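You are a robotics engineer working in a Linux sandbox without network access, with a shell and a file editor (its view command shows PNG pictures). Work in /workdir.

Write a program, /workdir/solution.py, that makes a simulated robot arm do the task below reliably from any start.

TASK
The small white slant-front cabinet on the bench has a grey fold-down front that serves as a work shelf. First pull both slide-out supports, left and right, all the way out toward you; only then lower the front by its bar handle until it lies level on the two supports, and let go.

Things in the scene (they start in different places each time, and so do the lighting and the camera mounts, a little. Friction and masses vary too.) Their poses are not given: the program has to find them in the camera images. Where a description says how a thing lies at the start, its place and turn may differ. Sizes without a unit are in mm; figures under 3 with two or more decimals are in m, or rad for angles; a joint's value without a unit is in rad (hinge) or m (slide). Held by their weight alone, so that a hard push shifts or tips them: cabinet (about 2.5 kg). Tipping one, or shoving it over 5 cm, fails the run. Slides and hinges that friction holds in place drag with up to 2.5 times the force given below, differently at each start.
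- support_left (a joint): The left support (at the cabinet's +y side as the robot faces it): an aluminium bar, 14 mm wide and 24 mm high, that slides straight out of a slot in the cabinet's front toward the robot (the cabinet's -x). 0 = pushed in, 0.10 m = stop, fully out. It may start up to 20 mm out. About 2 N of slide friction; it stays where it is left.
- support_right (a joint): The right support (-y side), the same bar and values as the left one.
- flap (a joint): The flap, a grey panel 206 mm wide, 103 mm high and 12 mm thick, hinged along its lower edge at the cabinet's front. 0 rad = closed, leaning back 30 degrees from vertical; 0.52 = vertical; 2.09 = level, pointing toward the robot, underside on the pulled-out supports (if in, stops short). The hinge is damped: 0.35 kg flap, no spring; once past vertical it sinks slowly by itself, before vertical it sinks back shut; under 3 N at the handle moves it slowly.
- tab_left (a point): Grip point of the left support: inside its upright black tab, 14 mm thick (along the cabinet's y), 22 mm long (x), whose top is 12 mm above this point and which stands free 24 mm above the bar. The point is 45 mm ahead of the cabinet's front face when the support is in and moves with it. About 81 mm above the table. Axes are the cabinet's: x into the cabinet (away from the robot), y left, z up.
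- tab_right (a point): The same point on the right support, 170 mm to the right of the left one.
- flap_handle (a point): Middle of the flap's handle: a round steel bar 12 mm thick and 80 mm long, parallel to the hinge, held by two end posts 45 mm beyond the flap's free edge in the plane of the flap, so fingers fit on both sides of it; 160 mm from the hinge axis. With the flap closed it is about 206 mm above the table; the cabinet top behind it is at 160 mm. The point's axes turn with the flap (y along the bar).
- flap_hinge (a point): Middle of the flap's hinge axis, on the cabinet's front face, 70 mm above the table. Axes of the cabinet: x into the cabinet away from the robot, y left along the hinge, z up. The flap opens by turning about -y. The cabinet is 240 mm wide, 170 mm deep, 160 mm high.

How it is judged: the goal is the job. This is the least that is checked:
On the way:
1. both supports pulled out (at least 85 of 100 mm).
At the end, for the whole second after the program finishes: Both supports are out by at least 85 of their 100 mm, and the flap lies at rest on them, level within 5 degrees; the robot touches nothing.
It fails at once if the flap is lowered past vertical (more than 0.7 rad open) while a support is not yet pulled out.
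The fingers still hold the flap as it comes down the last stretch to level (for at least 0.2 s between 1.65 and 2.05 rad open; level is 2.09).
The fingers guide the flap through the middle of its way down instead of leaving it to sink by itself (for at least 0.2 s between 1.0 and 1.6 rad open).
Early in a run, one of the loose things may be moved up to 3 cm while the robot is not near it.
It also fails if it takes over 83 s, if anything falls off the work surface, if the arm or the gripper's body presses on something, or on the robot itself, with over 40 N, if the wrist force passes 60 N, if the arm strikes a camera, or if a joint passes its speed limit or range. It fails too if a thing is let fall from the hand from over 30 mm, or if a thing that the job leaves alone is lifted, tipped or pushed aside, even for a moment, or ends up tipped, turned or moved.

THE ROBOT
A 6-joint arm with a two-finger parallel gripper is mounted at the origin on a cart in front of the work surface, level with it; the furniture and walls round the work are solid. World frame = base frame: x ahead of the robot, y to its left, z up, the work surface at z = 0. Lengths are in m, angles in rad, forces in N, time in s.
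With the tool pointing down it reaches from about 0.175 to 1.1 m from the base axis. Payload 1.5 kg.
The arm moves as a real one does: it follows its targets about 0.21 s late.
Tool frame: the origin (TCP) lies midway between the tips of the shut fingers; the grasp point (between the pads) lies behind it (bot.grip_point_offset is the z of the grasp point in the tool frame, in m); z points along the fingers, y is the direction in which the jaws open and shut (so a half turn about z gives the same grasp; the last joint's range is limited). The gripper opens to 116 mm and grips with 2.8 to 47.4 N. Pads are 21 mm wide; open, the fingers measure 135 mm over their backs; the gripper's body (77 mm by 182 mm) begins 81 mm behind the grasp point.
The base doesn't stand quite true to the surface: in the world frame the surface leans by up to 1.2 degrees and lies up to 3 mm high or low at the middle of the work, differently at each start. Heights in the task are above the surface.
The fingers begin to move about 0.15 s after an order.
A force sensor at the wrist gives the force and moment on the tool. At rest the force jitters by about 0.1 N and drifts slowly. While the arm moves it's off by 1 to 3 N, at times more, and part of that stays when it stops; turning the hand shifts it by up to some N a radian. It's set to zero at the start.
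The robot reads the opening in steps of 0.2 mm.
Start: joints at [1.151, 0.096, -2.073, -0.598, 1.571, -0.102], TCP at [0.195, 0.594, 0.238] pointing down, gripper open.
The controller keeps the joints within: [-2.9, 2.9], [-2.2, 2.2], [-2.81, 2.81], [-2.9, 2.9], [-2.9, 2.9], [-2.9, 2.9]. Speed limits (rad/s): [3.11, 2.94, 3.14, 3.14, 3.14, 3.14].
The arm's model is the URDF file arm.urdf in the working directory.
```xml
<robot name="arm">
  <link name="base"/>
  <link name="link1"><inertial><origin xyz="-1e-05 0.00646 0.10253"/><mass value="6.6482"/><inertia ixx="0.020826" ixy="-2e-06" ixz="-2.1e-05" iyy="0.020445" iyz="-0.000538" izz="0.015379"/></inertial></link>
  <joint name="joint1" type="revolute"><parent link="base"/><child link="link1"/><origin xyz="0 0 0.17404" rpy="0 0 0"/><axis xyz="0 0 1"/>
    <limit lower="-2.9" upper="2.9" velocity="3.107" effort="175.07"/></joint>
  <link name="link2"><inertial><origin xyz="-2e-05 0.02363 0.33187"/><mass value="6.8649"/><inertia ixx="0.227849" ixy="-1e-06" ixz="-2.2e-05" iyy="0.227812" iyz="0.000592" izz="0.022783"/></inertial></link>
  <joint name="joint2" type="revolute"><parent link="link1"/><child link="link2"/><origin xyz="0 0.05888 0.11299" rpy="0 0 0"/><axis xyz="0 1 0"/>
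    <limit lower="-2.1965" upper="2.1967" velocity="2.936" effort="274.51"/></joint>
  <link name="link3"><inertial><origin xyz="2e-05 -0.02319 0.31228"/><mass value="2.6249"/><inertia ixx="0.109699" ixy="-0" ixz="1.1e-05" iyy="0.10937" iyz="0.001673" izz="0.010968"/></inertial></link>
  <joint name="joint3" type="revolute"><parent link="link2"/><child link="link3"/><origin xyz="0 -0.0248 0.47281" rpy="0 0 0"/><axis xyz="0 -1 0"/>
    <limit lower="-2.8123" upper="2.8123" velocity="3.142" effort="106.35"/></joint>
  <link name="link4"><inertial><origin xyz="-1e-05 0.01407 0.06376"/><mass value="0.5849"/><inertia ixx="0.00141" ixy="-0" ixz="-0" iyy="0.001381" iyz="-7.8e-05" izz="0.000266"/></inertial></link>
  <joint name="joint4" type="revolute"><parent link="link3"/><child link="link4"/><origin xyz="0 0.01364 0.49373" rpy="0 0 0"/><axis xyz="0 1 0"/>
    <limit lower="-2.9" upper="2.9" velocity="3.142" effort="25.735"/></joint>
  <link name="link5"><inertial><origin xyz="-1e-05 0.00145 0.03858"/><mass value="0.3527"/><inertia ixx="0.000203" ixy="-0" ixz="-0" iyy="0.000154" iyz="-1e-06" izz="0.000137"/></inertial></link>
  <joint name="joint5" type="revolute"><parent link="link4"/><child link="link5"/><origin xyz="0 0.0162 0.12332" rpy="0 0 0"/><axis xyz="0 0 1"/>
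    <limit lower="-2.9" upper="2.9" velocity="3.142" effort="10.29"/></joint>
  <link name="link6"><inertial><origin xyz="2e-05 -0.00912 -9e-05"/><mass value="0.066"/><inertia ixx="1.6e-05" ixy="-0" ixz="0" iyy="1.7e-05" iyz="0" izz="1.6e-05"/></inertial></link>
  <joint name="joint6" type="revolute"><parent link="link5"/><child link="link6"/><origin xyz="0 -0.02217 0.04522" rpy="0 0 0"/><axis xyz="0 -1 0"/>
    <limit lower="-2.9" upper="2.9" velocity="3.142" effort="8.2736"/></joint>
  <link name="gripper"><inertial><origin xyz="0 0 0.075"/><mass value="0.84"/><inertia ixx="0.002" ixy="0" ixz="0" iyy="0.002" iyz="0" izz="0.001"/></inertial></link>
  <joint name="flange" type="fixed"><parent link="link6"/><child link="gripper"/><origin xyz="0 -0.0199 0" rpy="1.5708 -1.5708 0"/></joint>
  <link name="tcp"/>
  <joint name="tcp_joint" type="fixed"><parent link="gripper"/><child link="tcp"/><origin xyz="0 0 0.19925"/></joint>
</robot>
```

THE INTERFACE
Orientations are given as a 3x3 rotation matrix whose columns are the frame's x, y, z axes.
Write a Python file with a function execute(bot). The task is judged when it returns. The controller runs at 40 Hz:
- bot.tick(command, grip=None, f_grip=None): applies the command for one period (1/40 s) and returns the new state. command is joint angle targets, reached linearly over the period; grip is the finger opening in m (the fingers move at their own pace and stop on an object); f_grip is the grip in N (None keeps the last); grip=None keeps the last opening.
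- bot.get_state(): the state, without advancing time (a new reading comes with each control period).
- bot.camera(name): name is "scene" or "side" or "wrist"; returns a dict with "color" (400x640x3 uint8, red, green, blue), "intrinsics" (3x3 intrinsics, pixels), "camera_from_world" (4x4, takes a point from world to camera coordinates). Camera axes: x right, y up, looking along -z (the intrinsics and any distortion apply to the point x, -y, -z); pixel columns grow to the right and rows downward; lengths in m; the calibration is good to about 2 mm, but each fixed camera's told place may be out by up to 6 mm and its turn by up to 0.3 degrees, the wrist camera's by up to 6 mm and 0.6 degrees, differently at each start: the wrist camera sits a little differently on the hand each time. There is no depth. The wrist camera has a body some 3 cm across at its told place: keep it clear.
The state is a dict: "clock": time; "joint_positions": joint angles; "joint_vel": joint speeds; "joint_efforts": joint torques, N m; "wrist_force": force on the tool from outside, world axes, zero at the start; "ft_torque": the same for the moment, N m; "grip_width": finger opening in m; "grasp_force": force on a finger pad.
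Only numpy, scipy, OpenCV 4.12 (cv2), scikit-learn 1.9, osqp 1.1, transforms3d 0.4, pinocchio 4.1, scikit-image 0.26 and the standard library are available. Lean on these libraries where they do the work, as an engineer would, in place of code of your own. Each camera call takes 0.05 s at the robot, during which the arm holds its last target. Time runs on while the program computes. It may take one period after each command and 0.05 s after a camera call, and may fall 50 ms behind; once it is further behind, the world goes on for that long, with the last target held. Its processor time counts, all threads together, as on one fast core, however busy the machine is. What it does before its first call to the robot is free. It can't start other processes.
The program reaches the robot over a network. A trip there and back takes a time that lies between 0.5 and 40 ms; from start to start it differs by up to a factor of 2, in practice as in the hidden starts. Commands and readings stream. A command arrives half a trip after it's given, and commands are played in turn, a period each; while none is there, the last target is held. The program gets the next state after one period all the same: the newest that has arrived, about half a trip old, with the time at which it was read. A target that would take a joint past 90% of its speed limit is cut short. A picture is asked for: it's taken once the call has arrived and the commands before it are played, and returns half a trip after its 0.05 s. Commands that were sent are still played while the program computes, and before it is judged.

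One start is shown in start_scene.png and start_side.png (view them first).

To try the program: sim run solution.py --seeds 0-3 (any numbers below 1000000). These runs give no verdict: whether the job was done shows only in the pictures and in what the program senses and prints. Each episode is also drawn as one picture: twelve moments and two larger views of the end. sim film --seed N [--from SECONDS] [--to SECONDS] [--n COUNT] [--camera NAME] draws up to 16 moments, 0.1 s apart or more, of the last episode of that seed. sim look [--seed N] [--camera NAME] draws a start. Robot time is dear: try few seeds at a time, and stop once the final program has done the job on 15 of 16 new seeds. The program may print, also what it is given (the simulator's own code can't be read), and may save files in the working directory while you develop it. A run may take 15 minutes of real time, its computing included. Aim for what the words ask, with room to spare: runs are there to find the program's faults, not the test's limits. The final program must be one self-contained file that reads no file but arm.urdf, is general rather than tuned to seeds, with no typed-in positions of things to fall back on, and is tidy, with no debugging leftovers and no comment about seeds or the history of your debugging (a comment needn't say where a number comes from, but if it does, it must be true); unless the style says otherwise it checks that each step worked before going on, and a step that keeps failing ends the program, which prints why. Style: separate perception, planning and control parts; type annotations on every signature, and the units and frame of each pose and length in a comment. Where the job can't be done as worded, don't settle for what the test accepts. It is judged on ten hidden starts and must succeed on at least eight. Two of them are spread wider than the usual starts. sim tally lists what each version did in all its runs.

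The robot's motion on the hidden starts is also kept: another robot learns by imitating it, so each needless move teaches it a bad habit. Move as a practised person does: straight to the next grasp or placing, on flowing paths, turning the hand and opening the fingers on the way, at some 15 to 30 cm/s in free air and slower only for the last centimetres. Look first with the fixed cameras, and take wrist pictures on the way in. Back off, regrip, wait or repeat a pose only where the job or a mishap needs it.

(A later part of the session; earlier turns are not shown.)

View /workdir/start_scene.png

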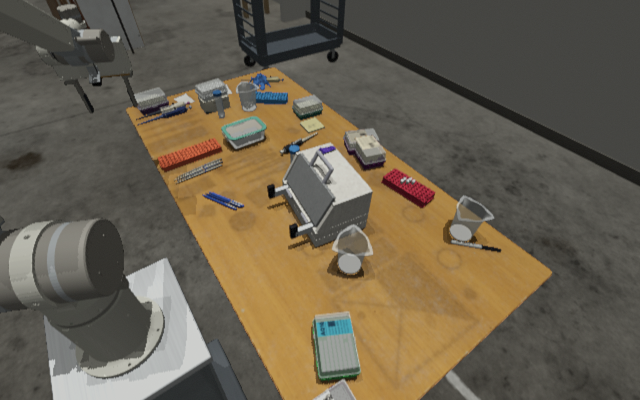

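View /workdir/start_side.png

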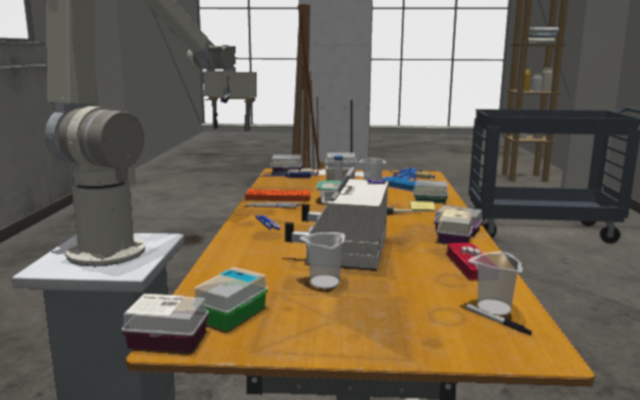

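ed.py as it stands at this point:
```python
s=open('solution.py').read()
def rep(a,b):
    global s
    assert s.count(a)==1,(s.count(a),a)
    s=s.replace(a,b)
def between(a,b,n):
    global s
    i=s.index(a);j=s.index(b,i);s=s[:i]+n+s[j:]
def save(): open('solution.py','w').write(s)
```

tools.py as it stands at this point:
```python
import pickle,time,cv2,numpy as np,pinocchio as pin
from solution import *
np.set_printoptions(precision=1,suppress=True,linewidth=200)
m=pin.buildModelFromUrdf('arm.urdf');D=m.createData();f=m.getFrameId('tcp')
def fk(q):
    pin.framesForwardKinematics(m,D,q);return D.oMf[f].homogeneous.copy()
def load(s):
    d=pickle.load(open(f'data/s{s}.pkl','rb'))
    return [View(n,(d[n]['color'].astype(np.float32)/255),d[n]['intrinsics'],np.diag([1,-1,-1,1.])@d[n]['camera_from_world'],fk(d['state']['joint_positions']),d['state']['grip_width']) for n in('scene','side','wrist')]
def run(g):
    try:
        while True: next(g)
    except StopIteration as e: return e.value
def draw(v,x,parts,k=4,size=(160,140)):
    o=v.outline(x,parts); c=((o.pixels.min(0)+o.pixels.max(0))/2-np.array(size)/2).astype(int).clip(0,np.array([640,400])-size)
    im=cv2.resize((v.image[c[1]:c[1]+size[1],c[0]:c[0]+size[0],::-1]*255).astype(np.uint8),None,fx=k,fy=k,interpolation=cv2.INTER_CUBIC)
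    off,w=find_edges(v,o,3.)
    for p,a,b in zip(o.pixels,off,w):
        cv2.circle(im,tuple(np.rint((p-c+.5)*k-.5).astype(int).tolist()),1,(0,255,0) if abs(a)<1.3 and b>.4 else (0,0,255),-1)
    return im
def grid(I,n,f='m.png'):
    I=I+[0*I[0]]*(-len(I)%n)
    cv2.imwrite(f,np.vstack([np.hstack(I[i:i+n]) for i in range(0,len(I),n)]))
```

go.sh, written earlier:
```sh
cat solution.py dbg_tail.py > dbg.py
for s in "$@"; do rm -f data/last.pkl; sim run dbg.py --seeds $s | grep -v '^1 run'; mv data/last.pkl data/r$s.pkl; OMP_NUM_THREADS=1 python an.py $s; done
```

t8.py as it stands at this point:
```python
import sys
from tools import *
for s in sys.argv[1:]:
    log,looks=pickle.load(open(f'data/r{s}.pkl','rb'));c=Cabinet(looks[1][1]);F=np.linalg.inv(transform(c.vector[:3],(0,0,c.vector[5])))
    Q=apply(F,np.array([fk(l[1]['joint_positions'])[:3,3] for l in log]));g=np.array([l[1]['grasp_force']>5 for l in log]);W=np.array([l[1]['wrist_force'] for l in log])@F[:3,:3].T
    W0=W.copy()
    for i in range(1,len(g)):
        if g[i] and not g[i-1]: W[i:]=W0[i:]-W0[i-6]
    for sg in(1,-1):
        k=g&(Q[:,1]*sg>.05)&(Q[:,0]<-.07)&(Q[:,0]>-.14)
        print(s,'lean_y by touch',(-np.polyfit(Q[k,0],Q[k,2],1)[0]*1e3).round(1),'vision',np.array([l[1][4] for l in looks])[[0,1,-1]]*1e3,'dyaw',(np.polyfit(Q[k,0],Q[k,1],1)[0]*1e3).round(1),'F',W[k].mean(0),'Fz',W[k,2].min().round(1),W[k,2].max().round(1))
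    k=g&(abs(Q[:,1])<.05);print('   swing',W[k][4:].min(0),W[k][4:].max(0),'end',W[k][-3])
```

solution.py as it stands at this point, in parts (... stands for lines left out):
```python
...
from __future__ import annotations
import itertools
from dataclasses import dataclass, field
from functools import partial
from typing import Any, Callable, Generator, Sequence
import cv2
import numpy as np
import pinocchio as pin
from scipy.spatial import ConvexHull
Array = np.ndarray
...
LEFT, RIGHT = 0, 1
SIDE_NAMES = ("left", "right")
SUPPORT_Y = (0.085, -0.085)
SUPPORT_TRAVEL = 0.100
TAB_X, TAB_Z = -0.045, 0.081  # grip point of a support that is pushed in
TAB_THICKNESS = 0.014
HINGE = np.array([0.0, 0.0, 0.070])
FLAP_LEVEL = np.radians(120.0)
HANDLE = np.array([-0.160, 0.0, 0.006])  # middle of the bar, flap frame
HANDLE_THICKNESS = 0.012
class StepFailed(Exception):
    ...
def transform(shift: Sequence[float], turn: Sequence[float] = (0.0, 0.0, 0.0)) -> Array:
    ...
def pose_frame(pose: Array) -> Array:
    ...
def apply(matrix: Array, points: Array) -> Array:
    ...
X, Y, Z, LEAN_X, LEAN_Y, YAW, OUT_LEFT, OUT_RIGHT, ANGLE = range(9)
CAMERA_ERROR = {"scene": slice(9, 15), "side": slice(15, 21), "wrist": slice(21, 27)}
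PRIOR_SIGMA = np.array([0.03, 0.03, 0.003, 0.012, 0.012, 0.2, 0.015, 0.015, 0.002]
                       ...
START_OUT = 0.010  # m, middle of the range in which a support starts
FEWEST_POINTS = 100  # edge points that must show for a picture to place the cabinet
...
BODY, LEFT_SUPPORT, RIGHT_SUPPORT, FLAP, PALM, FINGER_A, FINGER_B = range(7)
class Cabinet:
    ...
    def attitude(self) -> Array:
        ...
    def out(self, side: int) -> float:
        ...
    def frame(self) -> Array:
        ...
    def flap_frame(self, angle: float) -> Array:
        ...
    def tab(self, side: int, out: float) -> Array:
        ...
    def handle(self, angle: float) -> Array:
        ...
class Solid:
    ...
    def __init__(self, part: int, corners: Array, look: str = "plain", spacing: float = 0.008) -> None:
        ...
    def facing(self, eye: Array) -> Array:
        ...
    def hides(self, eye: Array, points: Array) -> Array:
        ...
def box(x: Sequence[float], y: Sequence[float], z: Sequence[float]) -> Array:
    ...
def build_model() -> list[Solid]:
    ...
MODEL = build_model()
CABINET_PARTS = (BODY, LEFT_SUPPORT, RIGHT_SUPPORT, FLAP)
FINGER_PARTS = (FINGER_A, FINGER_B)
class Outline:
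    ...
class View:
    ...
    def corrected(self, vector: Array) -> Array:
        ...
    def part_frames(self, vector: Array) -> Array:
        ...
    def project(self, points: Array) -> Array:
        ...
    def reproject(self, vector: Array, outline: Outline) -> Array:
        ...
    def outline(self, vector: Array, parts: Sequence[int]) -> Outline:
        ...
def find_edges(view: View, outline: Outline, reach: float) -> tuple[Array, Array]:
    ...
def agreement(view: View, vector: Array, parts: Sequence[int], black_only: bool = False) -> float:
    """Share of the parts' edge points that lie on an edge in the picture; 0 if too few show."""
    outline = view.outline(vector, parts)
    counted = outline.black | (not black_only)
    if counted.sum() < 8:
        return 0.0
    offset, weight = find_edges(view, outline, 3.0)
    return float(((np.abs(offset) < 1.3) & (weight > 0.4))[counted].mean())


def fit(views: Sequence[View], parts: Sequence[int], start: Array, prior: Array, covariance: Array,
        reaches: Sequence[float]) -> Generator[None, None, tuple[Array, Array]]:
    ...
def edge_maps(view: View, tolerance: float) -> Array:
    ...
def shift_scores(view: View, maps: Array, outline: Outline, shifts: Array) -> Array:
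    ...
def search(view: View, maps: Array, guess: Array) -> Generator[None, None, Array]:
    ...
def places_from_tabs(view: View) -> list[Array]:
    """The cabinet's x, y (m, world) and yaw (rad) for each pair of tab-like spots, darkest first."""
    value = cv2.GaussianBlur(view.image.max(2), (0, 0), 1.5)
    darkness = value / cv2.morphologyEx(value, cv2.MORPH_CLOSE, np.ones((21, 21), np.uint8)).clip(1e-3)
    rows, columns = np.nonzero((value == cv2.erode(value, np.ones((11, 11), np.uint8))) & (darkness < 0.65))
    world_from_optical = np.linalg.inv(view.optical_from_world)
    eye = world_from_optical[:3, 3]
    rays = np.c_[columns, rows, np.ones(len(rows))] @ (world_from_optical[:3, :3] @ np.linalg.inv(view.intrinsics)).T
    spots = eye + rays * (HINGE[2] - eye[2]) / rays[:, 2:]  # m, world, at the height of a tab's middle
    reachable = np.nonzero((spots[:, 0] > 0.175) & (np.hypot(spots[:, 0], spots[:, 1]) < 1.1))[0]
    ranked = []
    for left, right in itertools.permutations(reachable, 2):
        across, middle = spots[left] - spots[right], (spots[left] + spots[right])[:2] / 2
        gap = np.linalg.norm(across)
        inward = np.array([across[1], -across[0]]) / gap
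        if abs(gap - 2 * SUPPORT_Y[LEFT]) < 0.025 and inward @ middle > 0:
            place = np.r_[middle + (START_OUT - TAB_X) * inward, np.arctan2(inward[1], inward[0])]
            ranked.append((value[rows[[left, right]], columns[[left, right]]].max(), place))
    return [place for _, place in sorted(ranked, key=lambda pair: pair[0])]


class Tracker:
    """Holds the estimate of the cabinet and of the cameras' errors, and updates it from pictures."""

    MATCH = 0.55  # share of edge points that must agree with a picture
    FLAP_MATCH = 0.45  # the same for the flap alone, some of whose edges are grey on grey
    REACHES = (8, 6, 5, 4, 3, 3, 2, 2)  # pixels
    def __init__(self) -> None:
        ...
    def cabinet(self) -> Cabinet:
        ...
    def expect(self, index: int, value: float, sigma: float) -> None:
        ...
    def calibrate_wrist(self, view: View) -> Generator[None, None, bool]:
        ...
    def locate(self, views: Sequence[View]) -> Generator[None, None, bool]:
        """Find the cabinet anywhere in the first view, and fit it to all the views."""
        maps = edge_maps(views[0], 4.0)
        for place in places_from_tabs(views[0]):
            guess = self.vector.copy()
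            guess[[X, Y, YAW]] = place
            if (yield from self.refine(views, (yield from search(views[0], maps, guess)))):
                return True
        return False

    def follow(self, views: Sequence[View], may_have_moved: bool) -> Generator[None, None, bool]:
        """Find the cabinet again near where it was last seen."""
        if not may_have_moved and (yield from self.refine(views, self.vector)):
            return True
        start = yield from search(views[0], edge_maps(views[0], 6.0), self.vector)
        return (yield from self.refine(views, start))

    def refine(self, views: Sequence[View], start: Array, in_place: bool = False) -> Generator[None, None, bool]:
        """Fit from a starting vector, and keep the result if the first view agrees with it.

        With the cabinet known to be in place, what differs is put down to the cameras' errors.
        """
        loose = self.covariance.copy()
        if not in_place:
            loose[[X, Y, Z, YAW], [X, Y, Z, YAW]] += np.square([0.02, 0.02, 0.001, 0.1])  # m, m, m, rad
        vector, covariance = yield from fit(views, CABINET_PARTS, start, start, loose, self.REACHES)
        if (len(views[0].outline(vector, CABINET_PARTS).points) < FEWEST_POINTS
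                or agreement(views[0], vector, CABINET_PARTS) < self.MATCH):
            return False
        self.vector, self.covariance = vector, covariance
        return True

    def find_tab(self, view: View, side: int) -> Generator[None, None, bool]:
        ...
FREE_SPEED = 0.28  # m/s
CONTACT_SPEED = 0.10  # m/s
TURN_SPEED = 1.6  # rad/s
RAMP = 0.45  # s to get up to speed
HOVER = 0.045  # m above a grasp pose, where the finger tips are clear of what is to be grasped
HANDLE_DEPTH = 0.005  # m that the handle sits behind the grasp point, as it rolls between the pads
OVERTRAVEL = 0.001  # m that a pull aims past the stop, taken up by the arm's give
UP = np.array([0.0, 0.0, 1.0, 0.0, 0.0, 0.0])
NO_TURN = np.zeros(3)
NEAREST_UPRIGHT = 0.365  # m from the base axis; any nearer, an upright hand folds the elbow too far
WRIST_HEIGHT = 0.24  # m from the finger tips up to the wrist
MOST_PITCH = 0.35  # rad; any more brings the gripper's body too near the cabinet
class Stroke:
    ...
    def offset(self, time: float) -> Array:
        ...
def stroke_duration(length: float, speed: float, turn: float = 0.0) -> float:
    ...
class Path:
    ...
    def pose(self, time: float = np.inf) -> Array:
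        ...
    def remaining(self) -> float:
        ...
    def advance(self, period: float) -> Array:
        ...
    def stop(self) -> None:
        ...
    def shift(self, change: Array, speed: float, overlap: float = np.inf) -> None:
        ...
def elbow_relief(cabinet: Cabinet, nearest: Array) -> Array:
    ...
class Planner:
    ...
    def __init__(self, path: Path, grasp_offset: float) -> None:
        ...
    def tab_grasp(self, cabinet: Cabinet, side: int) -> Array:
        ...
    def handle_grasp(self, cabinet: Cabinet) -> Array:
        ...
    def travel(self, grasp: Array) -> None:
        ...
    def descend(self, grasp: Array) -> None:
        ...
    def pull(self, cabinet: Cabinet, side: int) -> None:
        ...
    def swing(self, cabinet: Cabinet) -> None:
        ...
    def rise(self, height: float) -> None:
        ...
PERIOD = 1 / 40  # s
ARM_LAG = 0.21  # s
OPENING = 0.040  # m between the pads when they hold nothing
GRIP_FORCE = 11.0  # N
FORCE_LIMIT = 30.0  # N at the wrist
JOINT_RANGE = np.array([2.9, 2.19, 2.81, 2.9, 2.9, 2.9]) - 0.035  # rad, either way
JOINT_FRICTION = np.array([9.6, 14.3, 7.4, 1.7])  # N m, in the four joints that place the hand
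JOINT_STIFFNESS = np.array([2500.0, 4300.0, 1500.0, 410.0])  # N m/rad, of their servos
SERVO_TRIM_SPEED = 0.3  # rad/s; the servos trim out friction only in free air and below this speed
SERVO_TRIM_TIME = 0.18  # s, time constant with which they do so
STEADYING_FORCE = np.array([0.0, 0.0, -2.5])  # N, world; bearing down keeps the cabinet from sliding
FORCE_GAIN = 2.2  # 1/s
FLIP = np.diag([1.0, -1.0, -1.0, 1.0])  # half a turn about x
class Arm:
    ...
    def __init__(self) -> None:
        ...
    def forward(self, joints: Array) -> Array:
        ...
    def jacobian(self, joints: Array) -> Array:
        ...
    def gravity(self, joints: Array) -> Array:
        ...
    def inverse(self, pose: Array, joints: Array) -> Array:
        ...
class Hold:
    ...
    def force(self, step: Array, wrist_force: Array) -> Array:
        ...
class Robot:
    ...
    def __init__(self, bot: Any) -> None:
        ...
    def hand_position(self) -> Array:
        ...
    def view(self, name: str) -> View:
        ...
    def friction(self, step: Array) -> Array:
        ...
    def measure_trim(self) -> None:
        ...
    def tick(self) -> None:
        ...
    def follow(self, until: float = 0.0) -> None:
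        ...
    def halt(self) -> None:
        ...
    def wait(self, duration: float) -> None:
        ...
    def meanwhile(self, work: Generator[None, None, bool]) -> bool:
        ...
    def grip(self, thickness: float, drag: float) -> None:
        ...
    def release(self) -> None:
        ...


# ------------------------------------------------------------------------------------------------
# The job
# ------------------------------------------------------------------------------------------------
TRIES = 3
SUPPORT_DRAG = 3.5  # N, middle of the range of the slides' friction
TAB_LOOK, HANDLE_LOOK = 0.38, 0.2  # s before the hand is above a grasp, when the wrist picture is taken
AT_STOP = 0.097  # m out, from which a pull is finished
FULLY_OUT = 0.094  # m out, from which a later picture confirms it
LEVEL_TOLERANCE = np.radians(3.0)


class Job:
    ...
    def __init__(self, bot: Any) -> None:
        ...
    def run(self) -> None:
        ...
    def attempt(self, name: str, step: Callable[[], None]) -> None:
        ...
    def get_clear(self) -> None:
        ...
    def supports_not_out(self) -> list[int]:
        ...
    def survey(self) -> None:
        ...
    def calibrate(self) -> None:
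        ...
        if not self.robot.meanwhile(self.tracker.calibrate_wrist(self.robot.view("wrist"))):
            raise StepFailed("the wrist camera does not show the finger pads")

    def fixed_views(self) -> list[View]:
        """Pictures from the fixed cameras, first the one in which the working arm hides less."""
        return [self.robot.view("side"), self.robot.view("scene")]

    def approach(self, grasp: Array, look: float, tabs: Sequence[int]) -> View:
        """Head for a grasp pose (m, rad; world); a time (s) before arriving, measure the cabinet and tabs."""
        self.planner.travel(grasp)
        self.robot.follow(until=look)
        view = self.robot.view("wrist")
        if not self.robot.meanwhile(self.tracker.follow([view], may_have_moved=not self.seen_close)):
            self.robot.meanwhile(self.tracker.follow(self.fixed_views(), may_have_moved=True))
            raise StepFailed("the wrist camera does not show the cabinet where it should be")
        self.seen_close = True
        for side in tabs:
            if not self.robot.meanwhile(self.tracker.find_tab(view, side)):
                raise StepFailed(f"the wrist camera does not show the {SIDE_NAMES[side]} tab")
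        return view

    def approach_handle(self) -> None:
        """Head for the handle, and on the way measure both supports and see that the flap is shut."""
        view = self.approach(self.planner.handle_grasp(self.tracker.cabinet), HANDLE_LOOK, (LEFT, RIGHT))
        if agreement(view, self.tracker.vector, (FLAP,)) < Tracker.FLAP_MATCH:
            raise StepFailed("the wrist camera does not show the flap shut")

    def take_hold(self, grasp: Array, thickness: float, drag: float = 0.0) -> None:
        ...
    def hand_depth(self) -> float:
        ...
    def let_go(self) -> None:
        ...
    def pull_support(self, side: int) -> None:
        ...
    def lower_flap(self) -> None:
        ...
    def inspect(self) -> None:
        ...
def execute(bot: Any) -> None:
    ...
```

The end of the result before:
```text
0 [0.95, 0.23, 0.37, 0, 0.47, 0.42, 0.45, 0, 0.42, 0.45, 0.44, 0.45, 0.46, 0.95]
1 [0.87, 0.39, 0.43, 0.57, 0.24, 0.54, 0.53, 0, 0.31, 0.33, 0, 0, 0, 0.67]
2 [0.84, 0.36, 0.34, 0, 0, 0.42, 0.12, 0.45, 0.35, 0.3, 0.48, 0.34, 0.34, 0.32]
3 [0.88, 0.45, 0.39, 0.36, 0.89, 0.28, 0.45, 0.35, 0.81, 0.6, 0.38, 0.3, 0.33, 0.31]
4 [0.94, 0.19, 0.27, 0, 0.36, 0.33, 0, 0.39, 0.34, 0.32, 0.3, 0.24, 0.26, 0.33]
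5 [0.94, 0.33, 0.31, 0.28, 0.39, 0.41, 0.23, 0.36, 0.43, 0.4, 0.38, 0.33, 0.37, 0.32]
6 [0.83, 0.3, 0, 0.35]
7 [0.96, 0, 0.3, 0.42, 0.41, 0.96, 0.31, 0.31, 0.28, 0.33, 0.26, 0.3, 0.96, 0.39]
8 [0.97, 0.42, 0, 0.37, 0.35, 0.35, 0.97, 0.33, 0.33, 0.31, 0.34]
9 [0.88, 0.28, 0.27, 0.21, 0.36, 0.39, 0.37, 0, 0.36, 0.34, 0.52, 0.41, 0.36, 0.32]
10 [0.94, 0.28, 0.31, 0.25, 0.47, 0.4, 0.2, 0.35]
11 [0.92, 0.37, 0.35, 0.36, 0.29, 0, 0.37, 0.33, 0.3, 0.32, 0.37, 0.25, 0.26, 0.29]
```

```bash
cd /workdir; python - <<'E'
from ed import *
rep("    FLAP_MATCH =","    FIRST_MATCH = 0.7  # the same when the cabinet has yet to be told from the clutter\n    FLAP_MATCH =")
rep("(yield from search(views[0], maps, guess)))):","(yield from search(views[0], maps, guess)), match=self.FIRST_MATCH)):")
rep("in_place: bool = False) ->","in_place: bool = False,\n               match: float = MATCH) ->")
rep("vector, CABINET_PARTS) < self.MATCH","vector, CABINET_PARTS) < match")
save()
E
sim run solution.py --seeds 100-103; sim run solution.py --seeds 104-107
```

```text
seed 100: ran (20.61 s, 0.11 s of it while the program computed)
  peaks (forces smoothed over 0.04 s; joint_speed as a share of its limit): {'wrist_N': 11.69, 'joint_speed': 0.58}
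  printed:
    pulling out the right support: the wrist camera does not show the cabinet where it should be
    Done: the supports are out by 99.9 and 99.6 mm and the flap is -0.2 degrees from level.
seed 101: ran (20.19 s, 0.17 s of it while the program computed)
  peaks (forces smoothed over 0.04 s; joint_speed as a share of its limit): {'wrist_N': 12.68, 'joint_speed': 0.62}
  printed:
    Done: the supports are out by 100.8 and 99.1 mm and the flap is 0.7 degrees from level.
seed 102: ran (19.65 s, 0.12 s of it while the program computed)
  peaks (forces smoothed over 0.04 s; joint_speed as a share of its limit): {'wrist_N': 12.76, 'joint_speed': 0.44}
  printed:
    Done: the supports are out by 100.8 and 100.4 mm and the flap is -0.1 degrees from level.
seed 103: ran (20.66 s, 0.12 s of it while the program computed)
  peaks (forces smoothed over 0.04 s; joint_speed as a share of its limit): {'wrist_N': 13.94, 'joint_speed': 0.6}
  printed:
    Done: the supports are out by 100.7 and 99.3 mm and the flap is 0.0 degrees from level.
seed 100 drawn, picture: /workdir/pics/film_28_100.png
seed 101 drawn, picture: /workdir/pics/film_28_101.png
seed 102 drawn, picture: /workdir/pics/film_28_102.png
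seed 103 drawn, picture: /workdir/pics/film_28_103.png
4 run
seed 104: ran (19.66 s, 0.17 s of it while the program computed)
  peaks (forces smoothed over 0.04 s; joint_speed as a share of its limit): {'wrist_N': 10.09, 'joint_speed': 0.46}
  printed:
    Done: the supports are out by 99.1 and 100.9 mm and the flap is 0.1 degrees from level.
seed 105: ran (19.87 s, 0.12 s of it while the program computed)
  peaks (forces smoothed over 0.04 s; joint_speed as a share of its limit): {'wrist_N': 11.26, 'joint_speed': 0.49}
  printed:
    Done: the supports are out by 99.1 and 101.1 mm and the flap is 0.2 degrees from level.
seed 106: ran (20.48 s, 0.12 s of it while the program computed)
  peaks (forces smoothed over 0.04 s; joint_speed as a share of its limit): {'wrist_N': 10.11, 'joint_speed': 0.59}
  printed:
    Done: the supports are out by 101.2 and 100.0 mm and the flap is -0.6 degrees from level.
seed 107: ran (19.82 s, 0.1 s of it while the program computed)
  peaks (forces smoothed over 0.04 s; joint_speed as a share of its limit): {'wrist_N': 11.79, 'joint_speed': 0.6}
  printed:
    Done: the supports are out by 98.2 and 98.2 mm and the flap is -0.3 degrees from level.
seed 104 drawn, picture: /workdir/pics/film_32_104.png
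seed 105 drawn, picture: /workdir/pics/film_32_105.png
seed 106 drawn, picture: /workdir/pics/film_32_106.png
seed 107 drawn, picture: /workdir/pics/film_32_107.png
4 run
```

```bash
cd /workdir; sh go.sh 100
```

View /workdir/m.png

```text
seed 100: ran (20.69 s, 0.19 s of it while the program computed)
  peaks (forces smoothed over 0.04 s; joint_speed as a share of its limit): {'wrist_N': 11.69, 'joint_speed': 0.58}
  printed:
    pulling out the right support: the wrist camera does not show the cabinet where it should be
    Done: the supports are out by 99.9 and 99.6 mm and the flap is -0.2 degrees from level.
seed 100 drawn, picture: /workdir/pics/film_33_100.png
    0.0 True [585.2  98.8  -1.    4.2  -1.  193.6  20.    9.3  -0.3] [0.83, 0.76] tabs [1.0, 1.0] flap [0.59, 0.6] 423
    2.8 True [586.6  98.5  -4.1   5.5   1.1 191.5  20.3  10.4  -0.5] [0.8] tabs [0.96, 1.0] flap [0.66] 252
    4.4 True [587.4  99.   -3.7   5.2  -0.6 197.7  20.5  10.2  -0.9] [0.75, 0.83] tabs [0.95, 0.86] flap [0.64, 0.64] 409
    5.5 True [586.8  98.9  -3.7   5.4  -0.3 203.   96.7  10.1  -1. ] [0.76, 0.83] tabs [1.0, 0.89] flap [0.67, 0.62] 439
    7.1 False [586.8  98.9  -3.7   5.4  -0.3 203.   98.1  10.1  -1. ] [0.46] tabs [0.32, 0.5] flap [0.12] 259
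    7.2 False [586.8  98.9  -3.7   5.4  -0.3 203.   98.1  10.1  -1. ] [0.46] tabs [0.32, 0.5] flap [0.12] 259
    7.5 True [587.   99.   -3.5   5.6  -0.3 200.9  99.8  10.1  -1.1] [0.79, 0.79] tabs [1.0, 1.0] flap [0.63, 0.65] 448
    8.1 True [586.4 100.2  -3.3   4.9   0.1 211.9 100.   10.1  -1.2] [0.82] tabs [0.0, 0.57] flap [0.73] 216
   10.7 True [586.8  98.8  -3.4   4.9   0.2 202.4  99.7  96.2  -1.3] [0.8, 0.87] tabs [1.0, 1.0] flap [0.64, 0.74] 449
   12.7 True [587.9  99.8  -3.    4.8   0.3 205.5  99.6 102.2  -1.3] [0.69] tabs [0.86, 0.71] flap [0.65] 343
   19.1 True [ 586.6   99.4   -2.7    6.     2.5  204.3   99.9   99.6 2097.7] [0.86, 0.83, 0.79] tabs [0.75, 0.83] flap [0.91, 0.68, 0.73] 213
  cam [-0.5  5.1 -0.4 -3.2 -1.1  4.6] Fmax [13.1 10.1 10.3]
```

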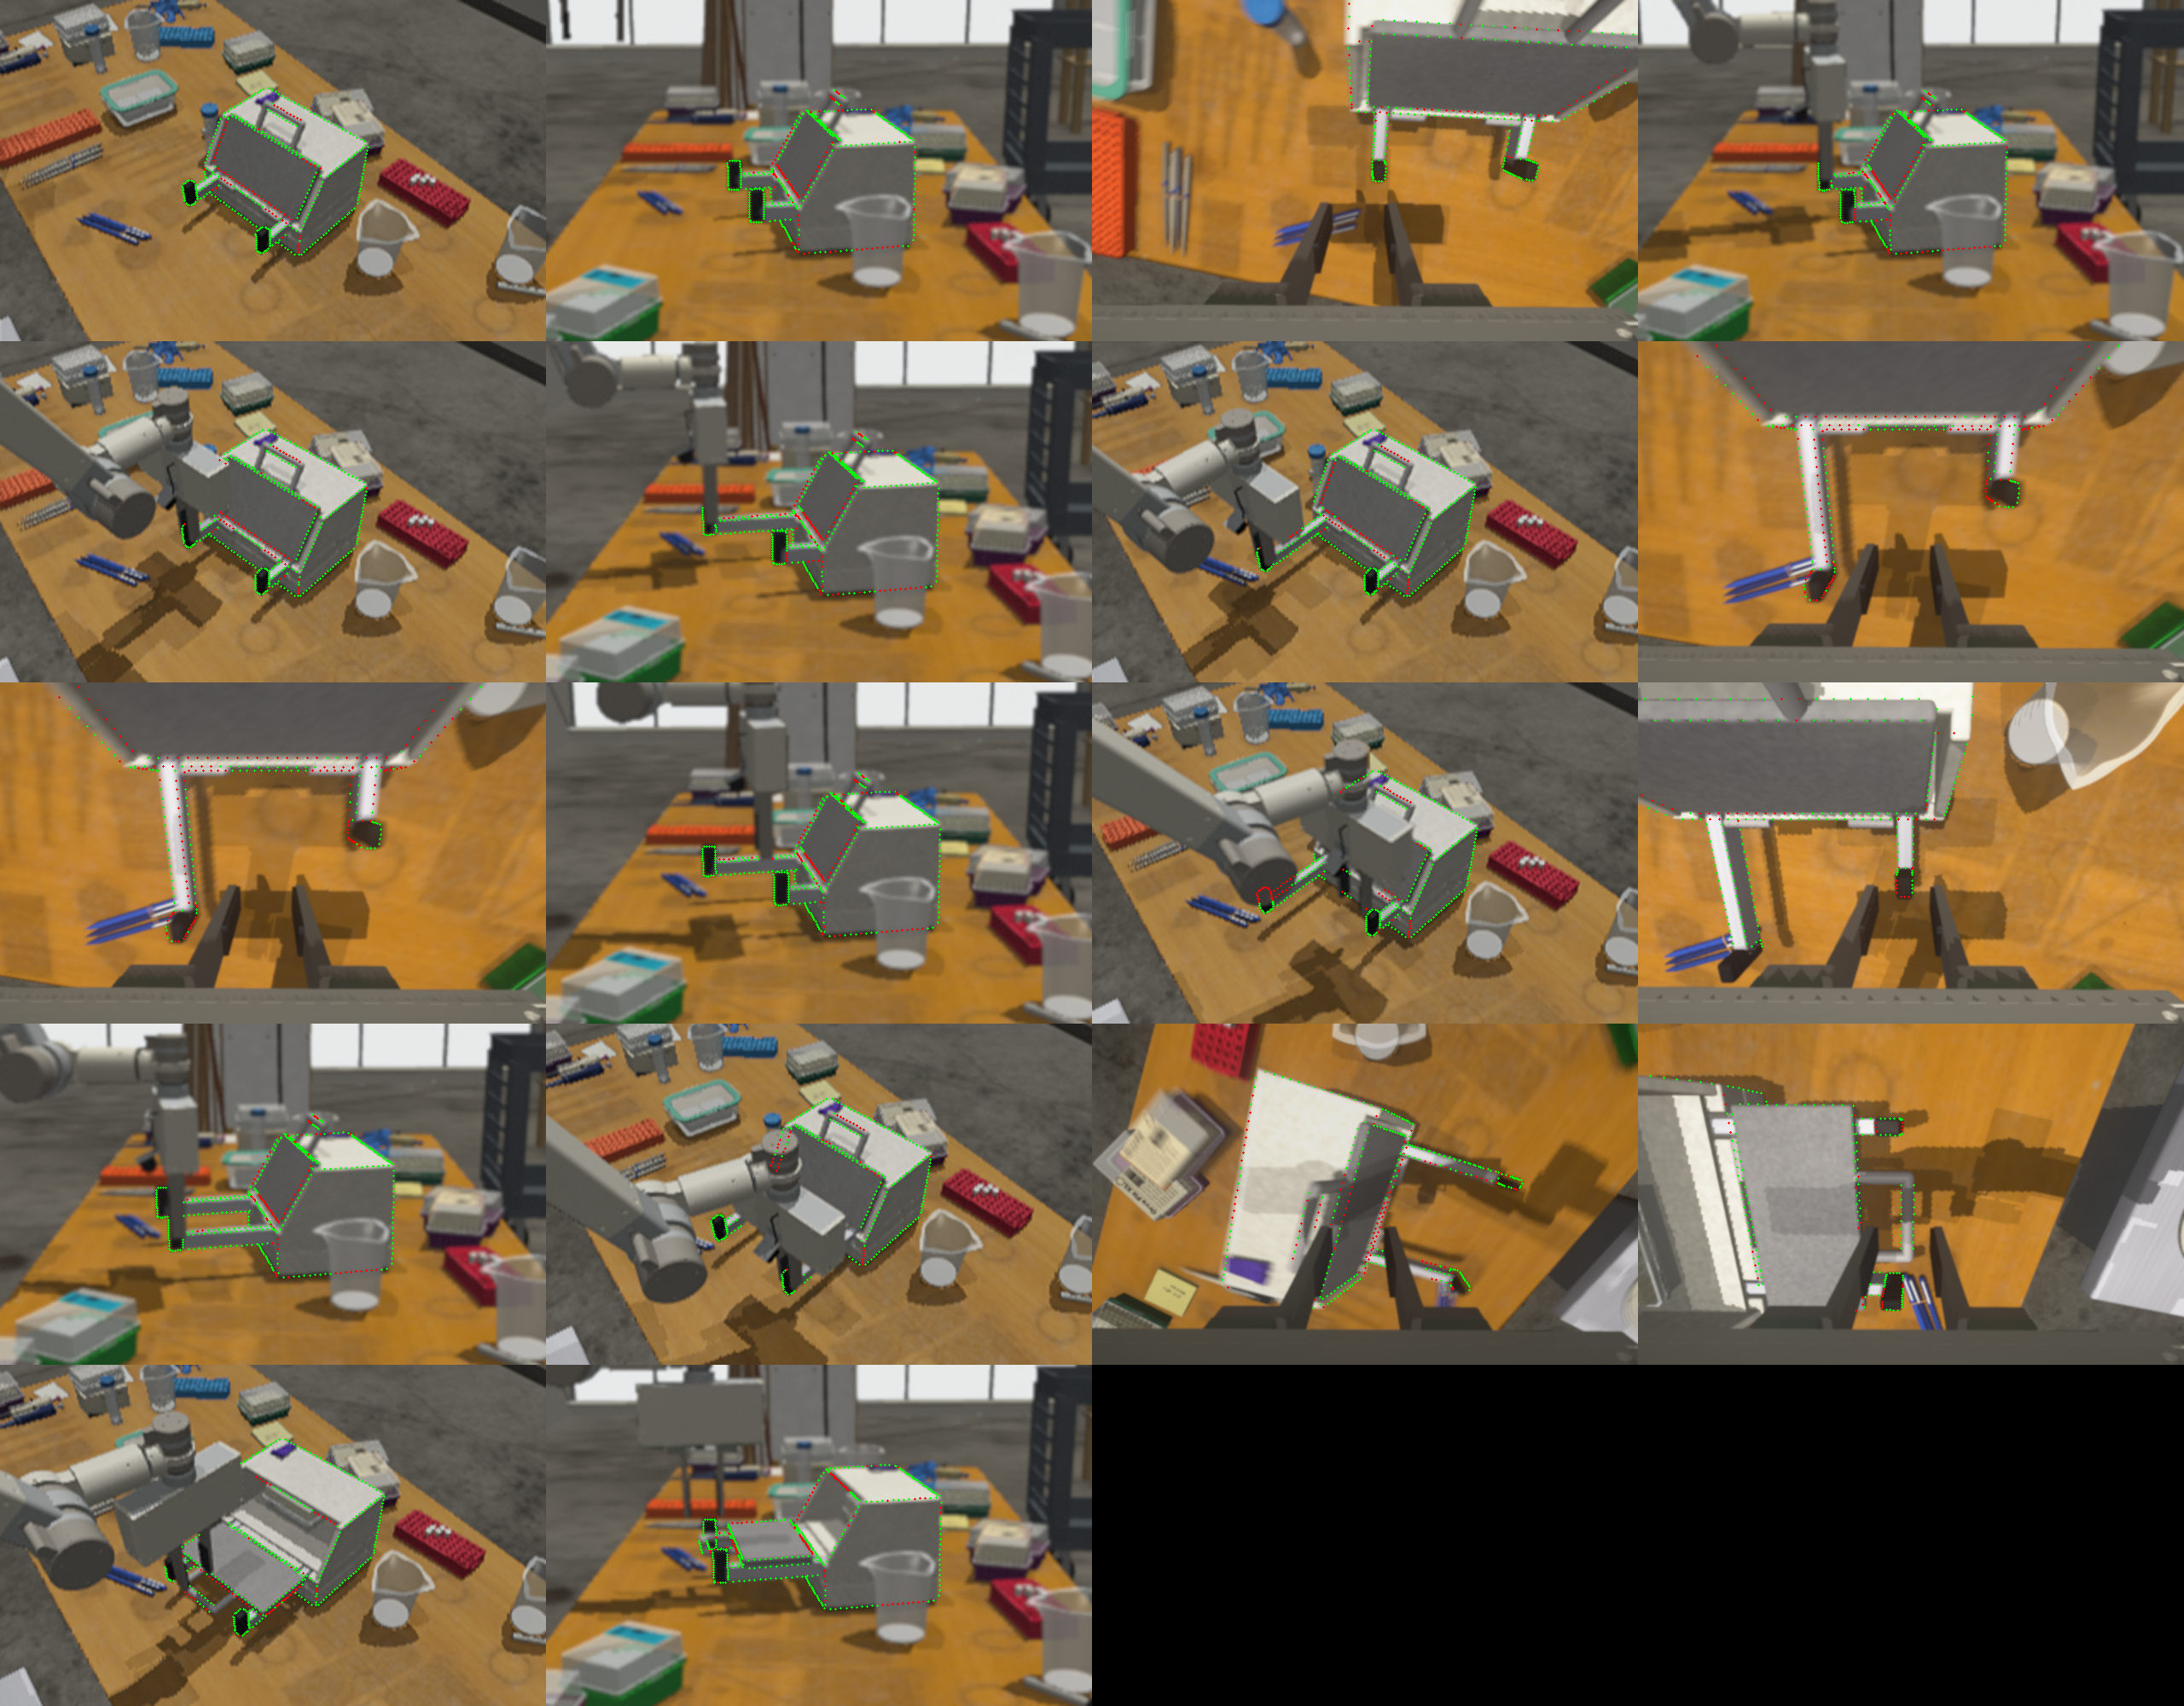

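```bash
cd /workdir; cat > t12.py <<'E'
from tools import *
log,looks=pickle.load(open('data/r100.pkl','rb'))
V,x,ok,t=looks[7];v=V[0];v=View(v[0],v[1].astype(np.float32)/255,*v[2:])
I=[draw(v,x,CABINET_PARTS+FINGER_PARTS,3,(460,330))]
y=run(fit([v],CABINET_PARTS,x,x,np.diag(PRIOR_SIGMA**2),(5,4,3,3,3,3,2,2,2,2)))[0]
print(x*1e3,y*1e3,agreement(v,y,CABINET_PARTS),agreement(v,y,(2,),True),sep='\n');grid(I,1)
E
python t12.py
```

View /workdir/m.png

```text
[586.4 100.2  -3.3   4.9   0.1 211.9 100.   10.1  -1.2   2.1  -1.6  -1.2   2.3   0.2  -1.   -1.4   1.1   1.1  -1.8  -3.1  -1.8   0.3   4.5  -0.2  -7.   -4.8   7.1]
[586.3 100.1  -3.2   2.6   1.1 210.7 100.5  12.2  -1.2   2.1  -1.6  -1.2   2.3   0.2  -1.   -1.4   1.1   1.1  -1.8  -3.1  -1.8   0.3   4.5  -0.2  -7.4  -4.3   7.3]
0.8148148148148148
0.5652173913043478
```

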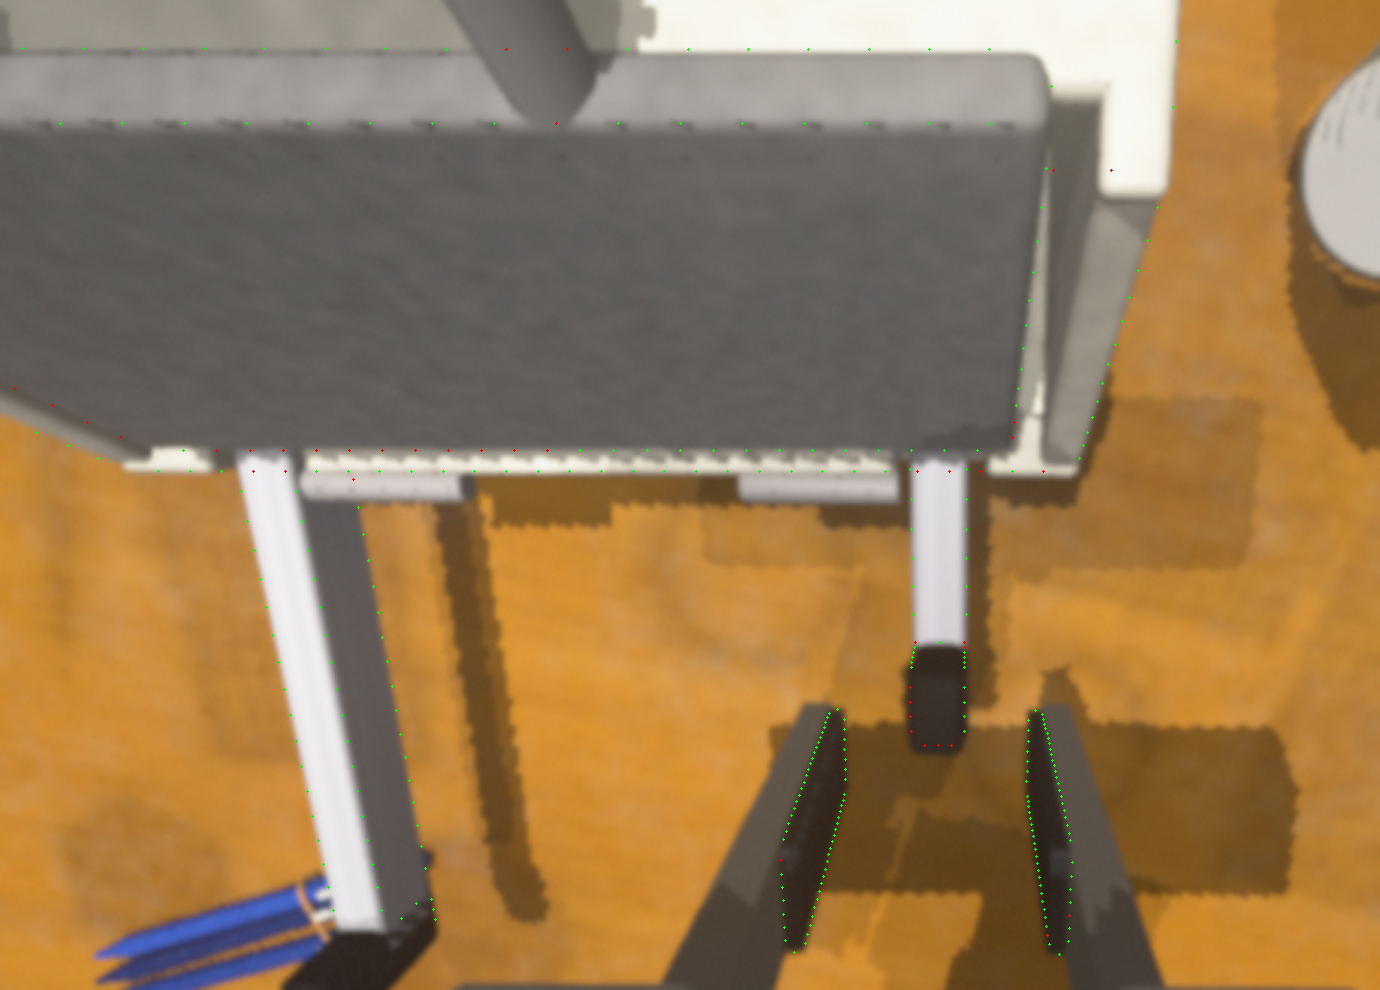

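```bash
cd /workdir; python - <<'E'
from ed import *
rep('''    offset, weight = find_edges(view, outline, 3.0)
    return float(((np.abs(offset) < 1.3)''','''    tolerance = max(1.3, 0.002 * view.intrinsics[0, 0] / np.median(outline.seen[:, 2]))  # pixels, 2 mm or more
    offset, weight = find_edges(view, outline, tolerance + 1.7)
    return float(((np.abs(offset) < tolerance)''')
rep("TAB_LOOK, HANDLE_LOOK = 0.38, 0.2  # s before the hand is above a grasp, when the wrist picture is taken","LOOK_AHEAD = 0.2  # s before the path is above a grasp, when the wrist picture is taken\nSEARCH_TIME = 0.1  # s earlier still if the cabinet has to be searched for in it")
rep("grasp: Array, look: float, tabs","grasp: Array, tabs")
rep("; a time (s) before arriving, measure the cabinet and tabs."," and on the way in measure the cabinet and the given tabs.")
rep("follow(until=look)","follow(until=LOOK_AHEAD if self.seen_close else LOOK_AHEAD + SEARCH_TIME)")
rep(" HANDLE_LOOK,","");rep(" TAB_LOOK,","")
save()
E
cat > t13.py <<'E'
from tools import *
for s in(100,3,6,9,20,21):
  for V,x,ok,t in pickle.load(open(f'data/r{s}.pkl','rb'))[1][:-1]:
    v=V[0]
    if v[0]!='wrist':continue
    v=View(v[0],v[1].astype(np.float32)/255,*v[2:]);A=lambda y,p=CABINET_PARTS,b=False:round(agreement(v,y,p,b),2);e=np.eye(27)
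    print(s,t,A(x),A(x,(1,),1),A(x,(2,),1),A(x,(3,)),'| off 10mm x,y',[A(x+d*e[k]) for k in(0,1) for d in(-.01,.01)],'tab 8mm short',A(x-.008*e[6],(1,),1),A(x-.008*e[7],(2,),1),'15',A(x-.015*e[6],(1,),1),A(x-.015*e[7],(2,),1))
E
python t13.py; sh go.sh 100; python t8.py 100
```

View /workdir/m2.png

```text
100 2.8 0.88 0.96 1.0 0.85 | off 10mm x,y [0.29, 0.25, 0.28, 0.32] tab 8mm short 0.57 0.25 15 0.46 0.17
100 7.0583 0.7 0.93 0.54 0.61 | off 10mm x,y [0.36, 0.49, 0.41, 0.4] tab 8mm short 0.39 0.17 15 0.25 0.07
100 7.1833 0.7 0.93 0.54 0.61 | off 10mm x,y [0.36, 0.49, 0.41, 0.4] tab 8mm short 0.39 0.17 15 0.25 0.07
100 8.05 0.9 0.0 0.65 0.97 | off 10mm x,y [0.51, 0.38, 0.3, 0.24] tab 8mm short 0.73 0.3 15 0.31 0.17
100 12.725 0.78 0.9 0.75 0.78 | off 10mm x,y [0.43, 0.42, 0.32, 0.39] tab 8mm short 0.73 0.43 15 0.26 0.32
3 3.0417 0.93 0.71 1.0 0.93 | off 10mm x,y [0.31, 0.23, 0.29, 0.33] tab 8mm short 0.46 0.25 15 0.36 0.18
3 7.7 0.97 1.0 0.96 1.0 | off 10mm x,y [0.29, 0.26, 0.25, 0.25] tab 8mm short 0.29 0.18 15 0.32 0.04
3 12.4 0.91 1.0 0.89 0.86 | off 10mm x,y [0.3, 0.24, 0.27, 0.29] tab 8mm short 0.3 0.82 15 0.3 0.61
6 2.9583 0.9 0.93 1.0 0.88 | off 10mm x,y [0.42, 0.47, 0.57, 0.56] tab 8mm short 0.21 0.24 15 0.28 0.2
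6 7.5667 0.9 1.0 1.0 0.69 | off 10mm x,y [0.45, 0.49, 0.44, 0.49] tab 8mm short 0.21 0.31 15 0.32 0.19
6 10.8083 0.92 1.0 1.0 0.88 | off 10mm x,y [0.59, 0.44, 0.48, 0.39] tab 8mm short 0.53 0.35 15 0.39 0.17
6 15.5833 0.91 0.95 0.89 0.85 | off 10mm x,y [0.58, 0.53, 0.49, 0.48] tab 8mm short 0.26 0.61 15 0.25 0.39
6 18.9917 0.95 1.0 0.96 0.95 | off 10mm x,y [0.58, 0.56, 0.44, 0.5] tab 8mm short 0.32 0.52 15 0.32 0.35
9 2.9833 0.93 0.96 1.0 0.93 | off 10mm x,y [0.27, 0.15, 0.26, 0.32] tab 8mm short 0.54 0.25 15 0.25 0.18
9 7.4083 0.89 0.96 1.0 0.79 | off 10mm x,y [0.34, 0.44, 0.42, 0.3] tab 8mm short 0.25 0.28 15 0.25 0.21
9 12.0833 0.9 0.95 0.86 0.89 | off 10mm x,y [0.25, 0.15, 0.25, 0.23] tab 8mm short 0.09 0.57 15 0.04 0.39
20 3.0583 0.97 1.0 1.0 0.98 | off 10mm x,y [0.4, 0.29, 0.48, 0.48] tab 8mm short 0.61 0.24 15 0.46 0.17
20 7.4333 0.94 0.96 1.0 1.0 | off 10mm x,y [0.47, 0.41, 0.44, 0.45] tab 8mm short 0.18 0.28 15 0.29 0.23
20 12.2417 0.92 0.84 0.89 0.88 | off 10mm x,y [0.56, 0.5, 0.47, 0.44] tab 8mm short 0.0 0.61 15 0.27 0.39
21 3.0 0.93 0.96 1.0 0.93 | off 10mm x,y [0.42, 0.29, 0.33, 0.31] tab 8mm short 0.52 0.28 15 0.41 0.17
21 7.45 0.9 1.0 1.0 0.95 | off 10mm x,y [0.55, 0.4, 0.42, 0.43] tab 8mm short 0.36 0.31 15 0.29 0.22
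21 12.225 0.9 0.89 1.0 0.86 | off 10mm x,y [0.43, 0.41, 0.29, 0.25] tab 8mm short 0.61 0.29 15 0.36 0.25
seed 100: ran (19.89 s, 0.18 s of it while the program computed)
  peaks (forces smoothed over 0.04 s; joint_speed as a share of its limit): {'wrist_N': 11.35, 'joint_speed': 0.58}
  printed:
    Done: the supports are out by 99.3 and 98.9 mm and the flap is -0.1 degrees from level.
seed 100 drawn, picture: /workdir/pics/film_34_100.png
    0.0 True [585.2  98.8  -1.    4.2  -1.  193.6  20.    9.3  -0.3] [0.83, 0.76] tabs [1.0, 1.0] flap [0.59, 0.6] 423
    2.9 True [586.   99.7  -3.5   5.6   0.8 194.1  20.2  10.3  -0.4] [0.88] tabs [0.79, 1.0] flap [0.83] 241
    4.5 True [586.3  99.9  -3.4   5.7  -0.3 195.8  20.5  10.2  -0.8] [0.76, 0.82] tabs [1.0, 1.0] flap [0.62, 0.64] 408
    5.6 True [586.2  99.7  -3.4   5.8  -0.2 200.8  96.9  10.1  -0.9] [0.77, 0.81] tabs [1.0, 1.0] flap [0.64, 0.57] 439
    7.3 True [586.3  98.9  -1.7   6.5  -0.6 202.1  98.7  10.1  -0.8] [0.8] tabs [1.0, 0.79] flap [0.77] 212
    9.9 True [585.8  98.   -2.    6.4  -0.6 206.3  98.9  95.3  -0.9] [0.8, 0.85] tabs [1.0, 0.91] flap [0.67, 0.7] 449
   11.9 True [587.5 100.3  -1.5   6.5  -0.7 204.4  98.9 101.8  -0.8] [0.77] tabs [0.87, 0.75] flap [0.73] 343
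   18.3 True [ 585.8   99.6   -1.9    7.8    1.2  203.6   99.3   98.9 2095.3] [0.94, 0.8, 0.8] tabs [0.92, 1.0] flap [0.93, 0.68, 0.71] 216
  cam [-0.9  5.7 -0.5  0.6  0.1  2.1] Fmax [12.8  9.3 11.3]
100 lean_y by touch 9.7 vision [-1.   0.8  1.2] dyaw 11.8 F [5.1 0.8 4.8] Fz 3.2 6.1
100 lean_y by touch 10.3 vision [-1.   0.8  1.2] dyaw 18.6 F [3.5 1.  7.3] Fz 5.9 9.3
   swing [-6.3 -4.2 -1.4] [6.4 5.6 8. ] end [ 0.3 -1.3 -1.4]
```

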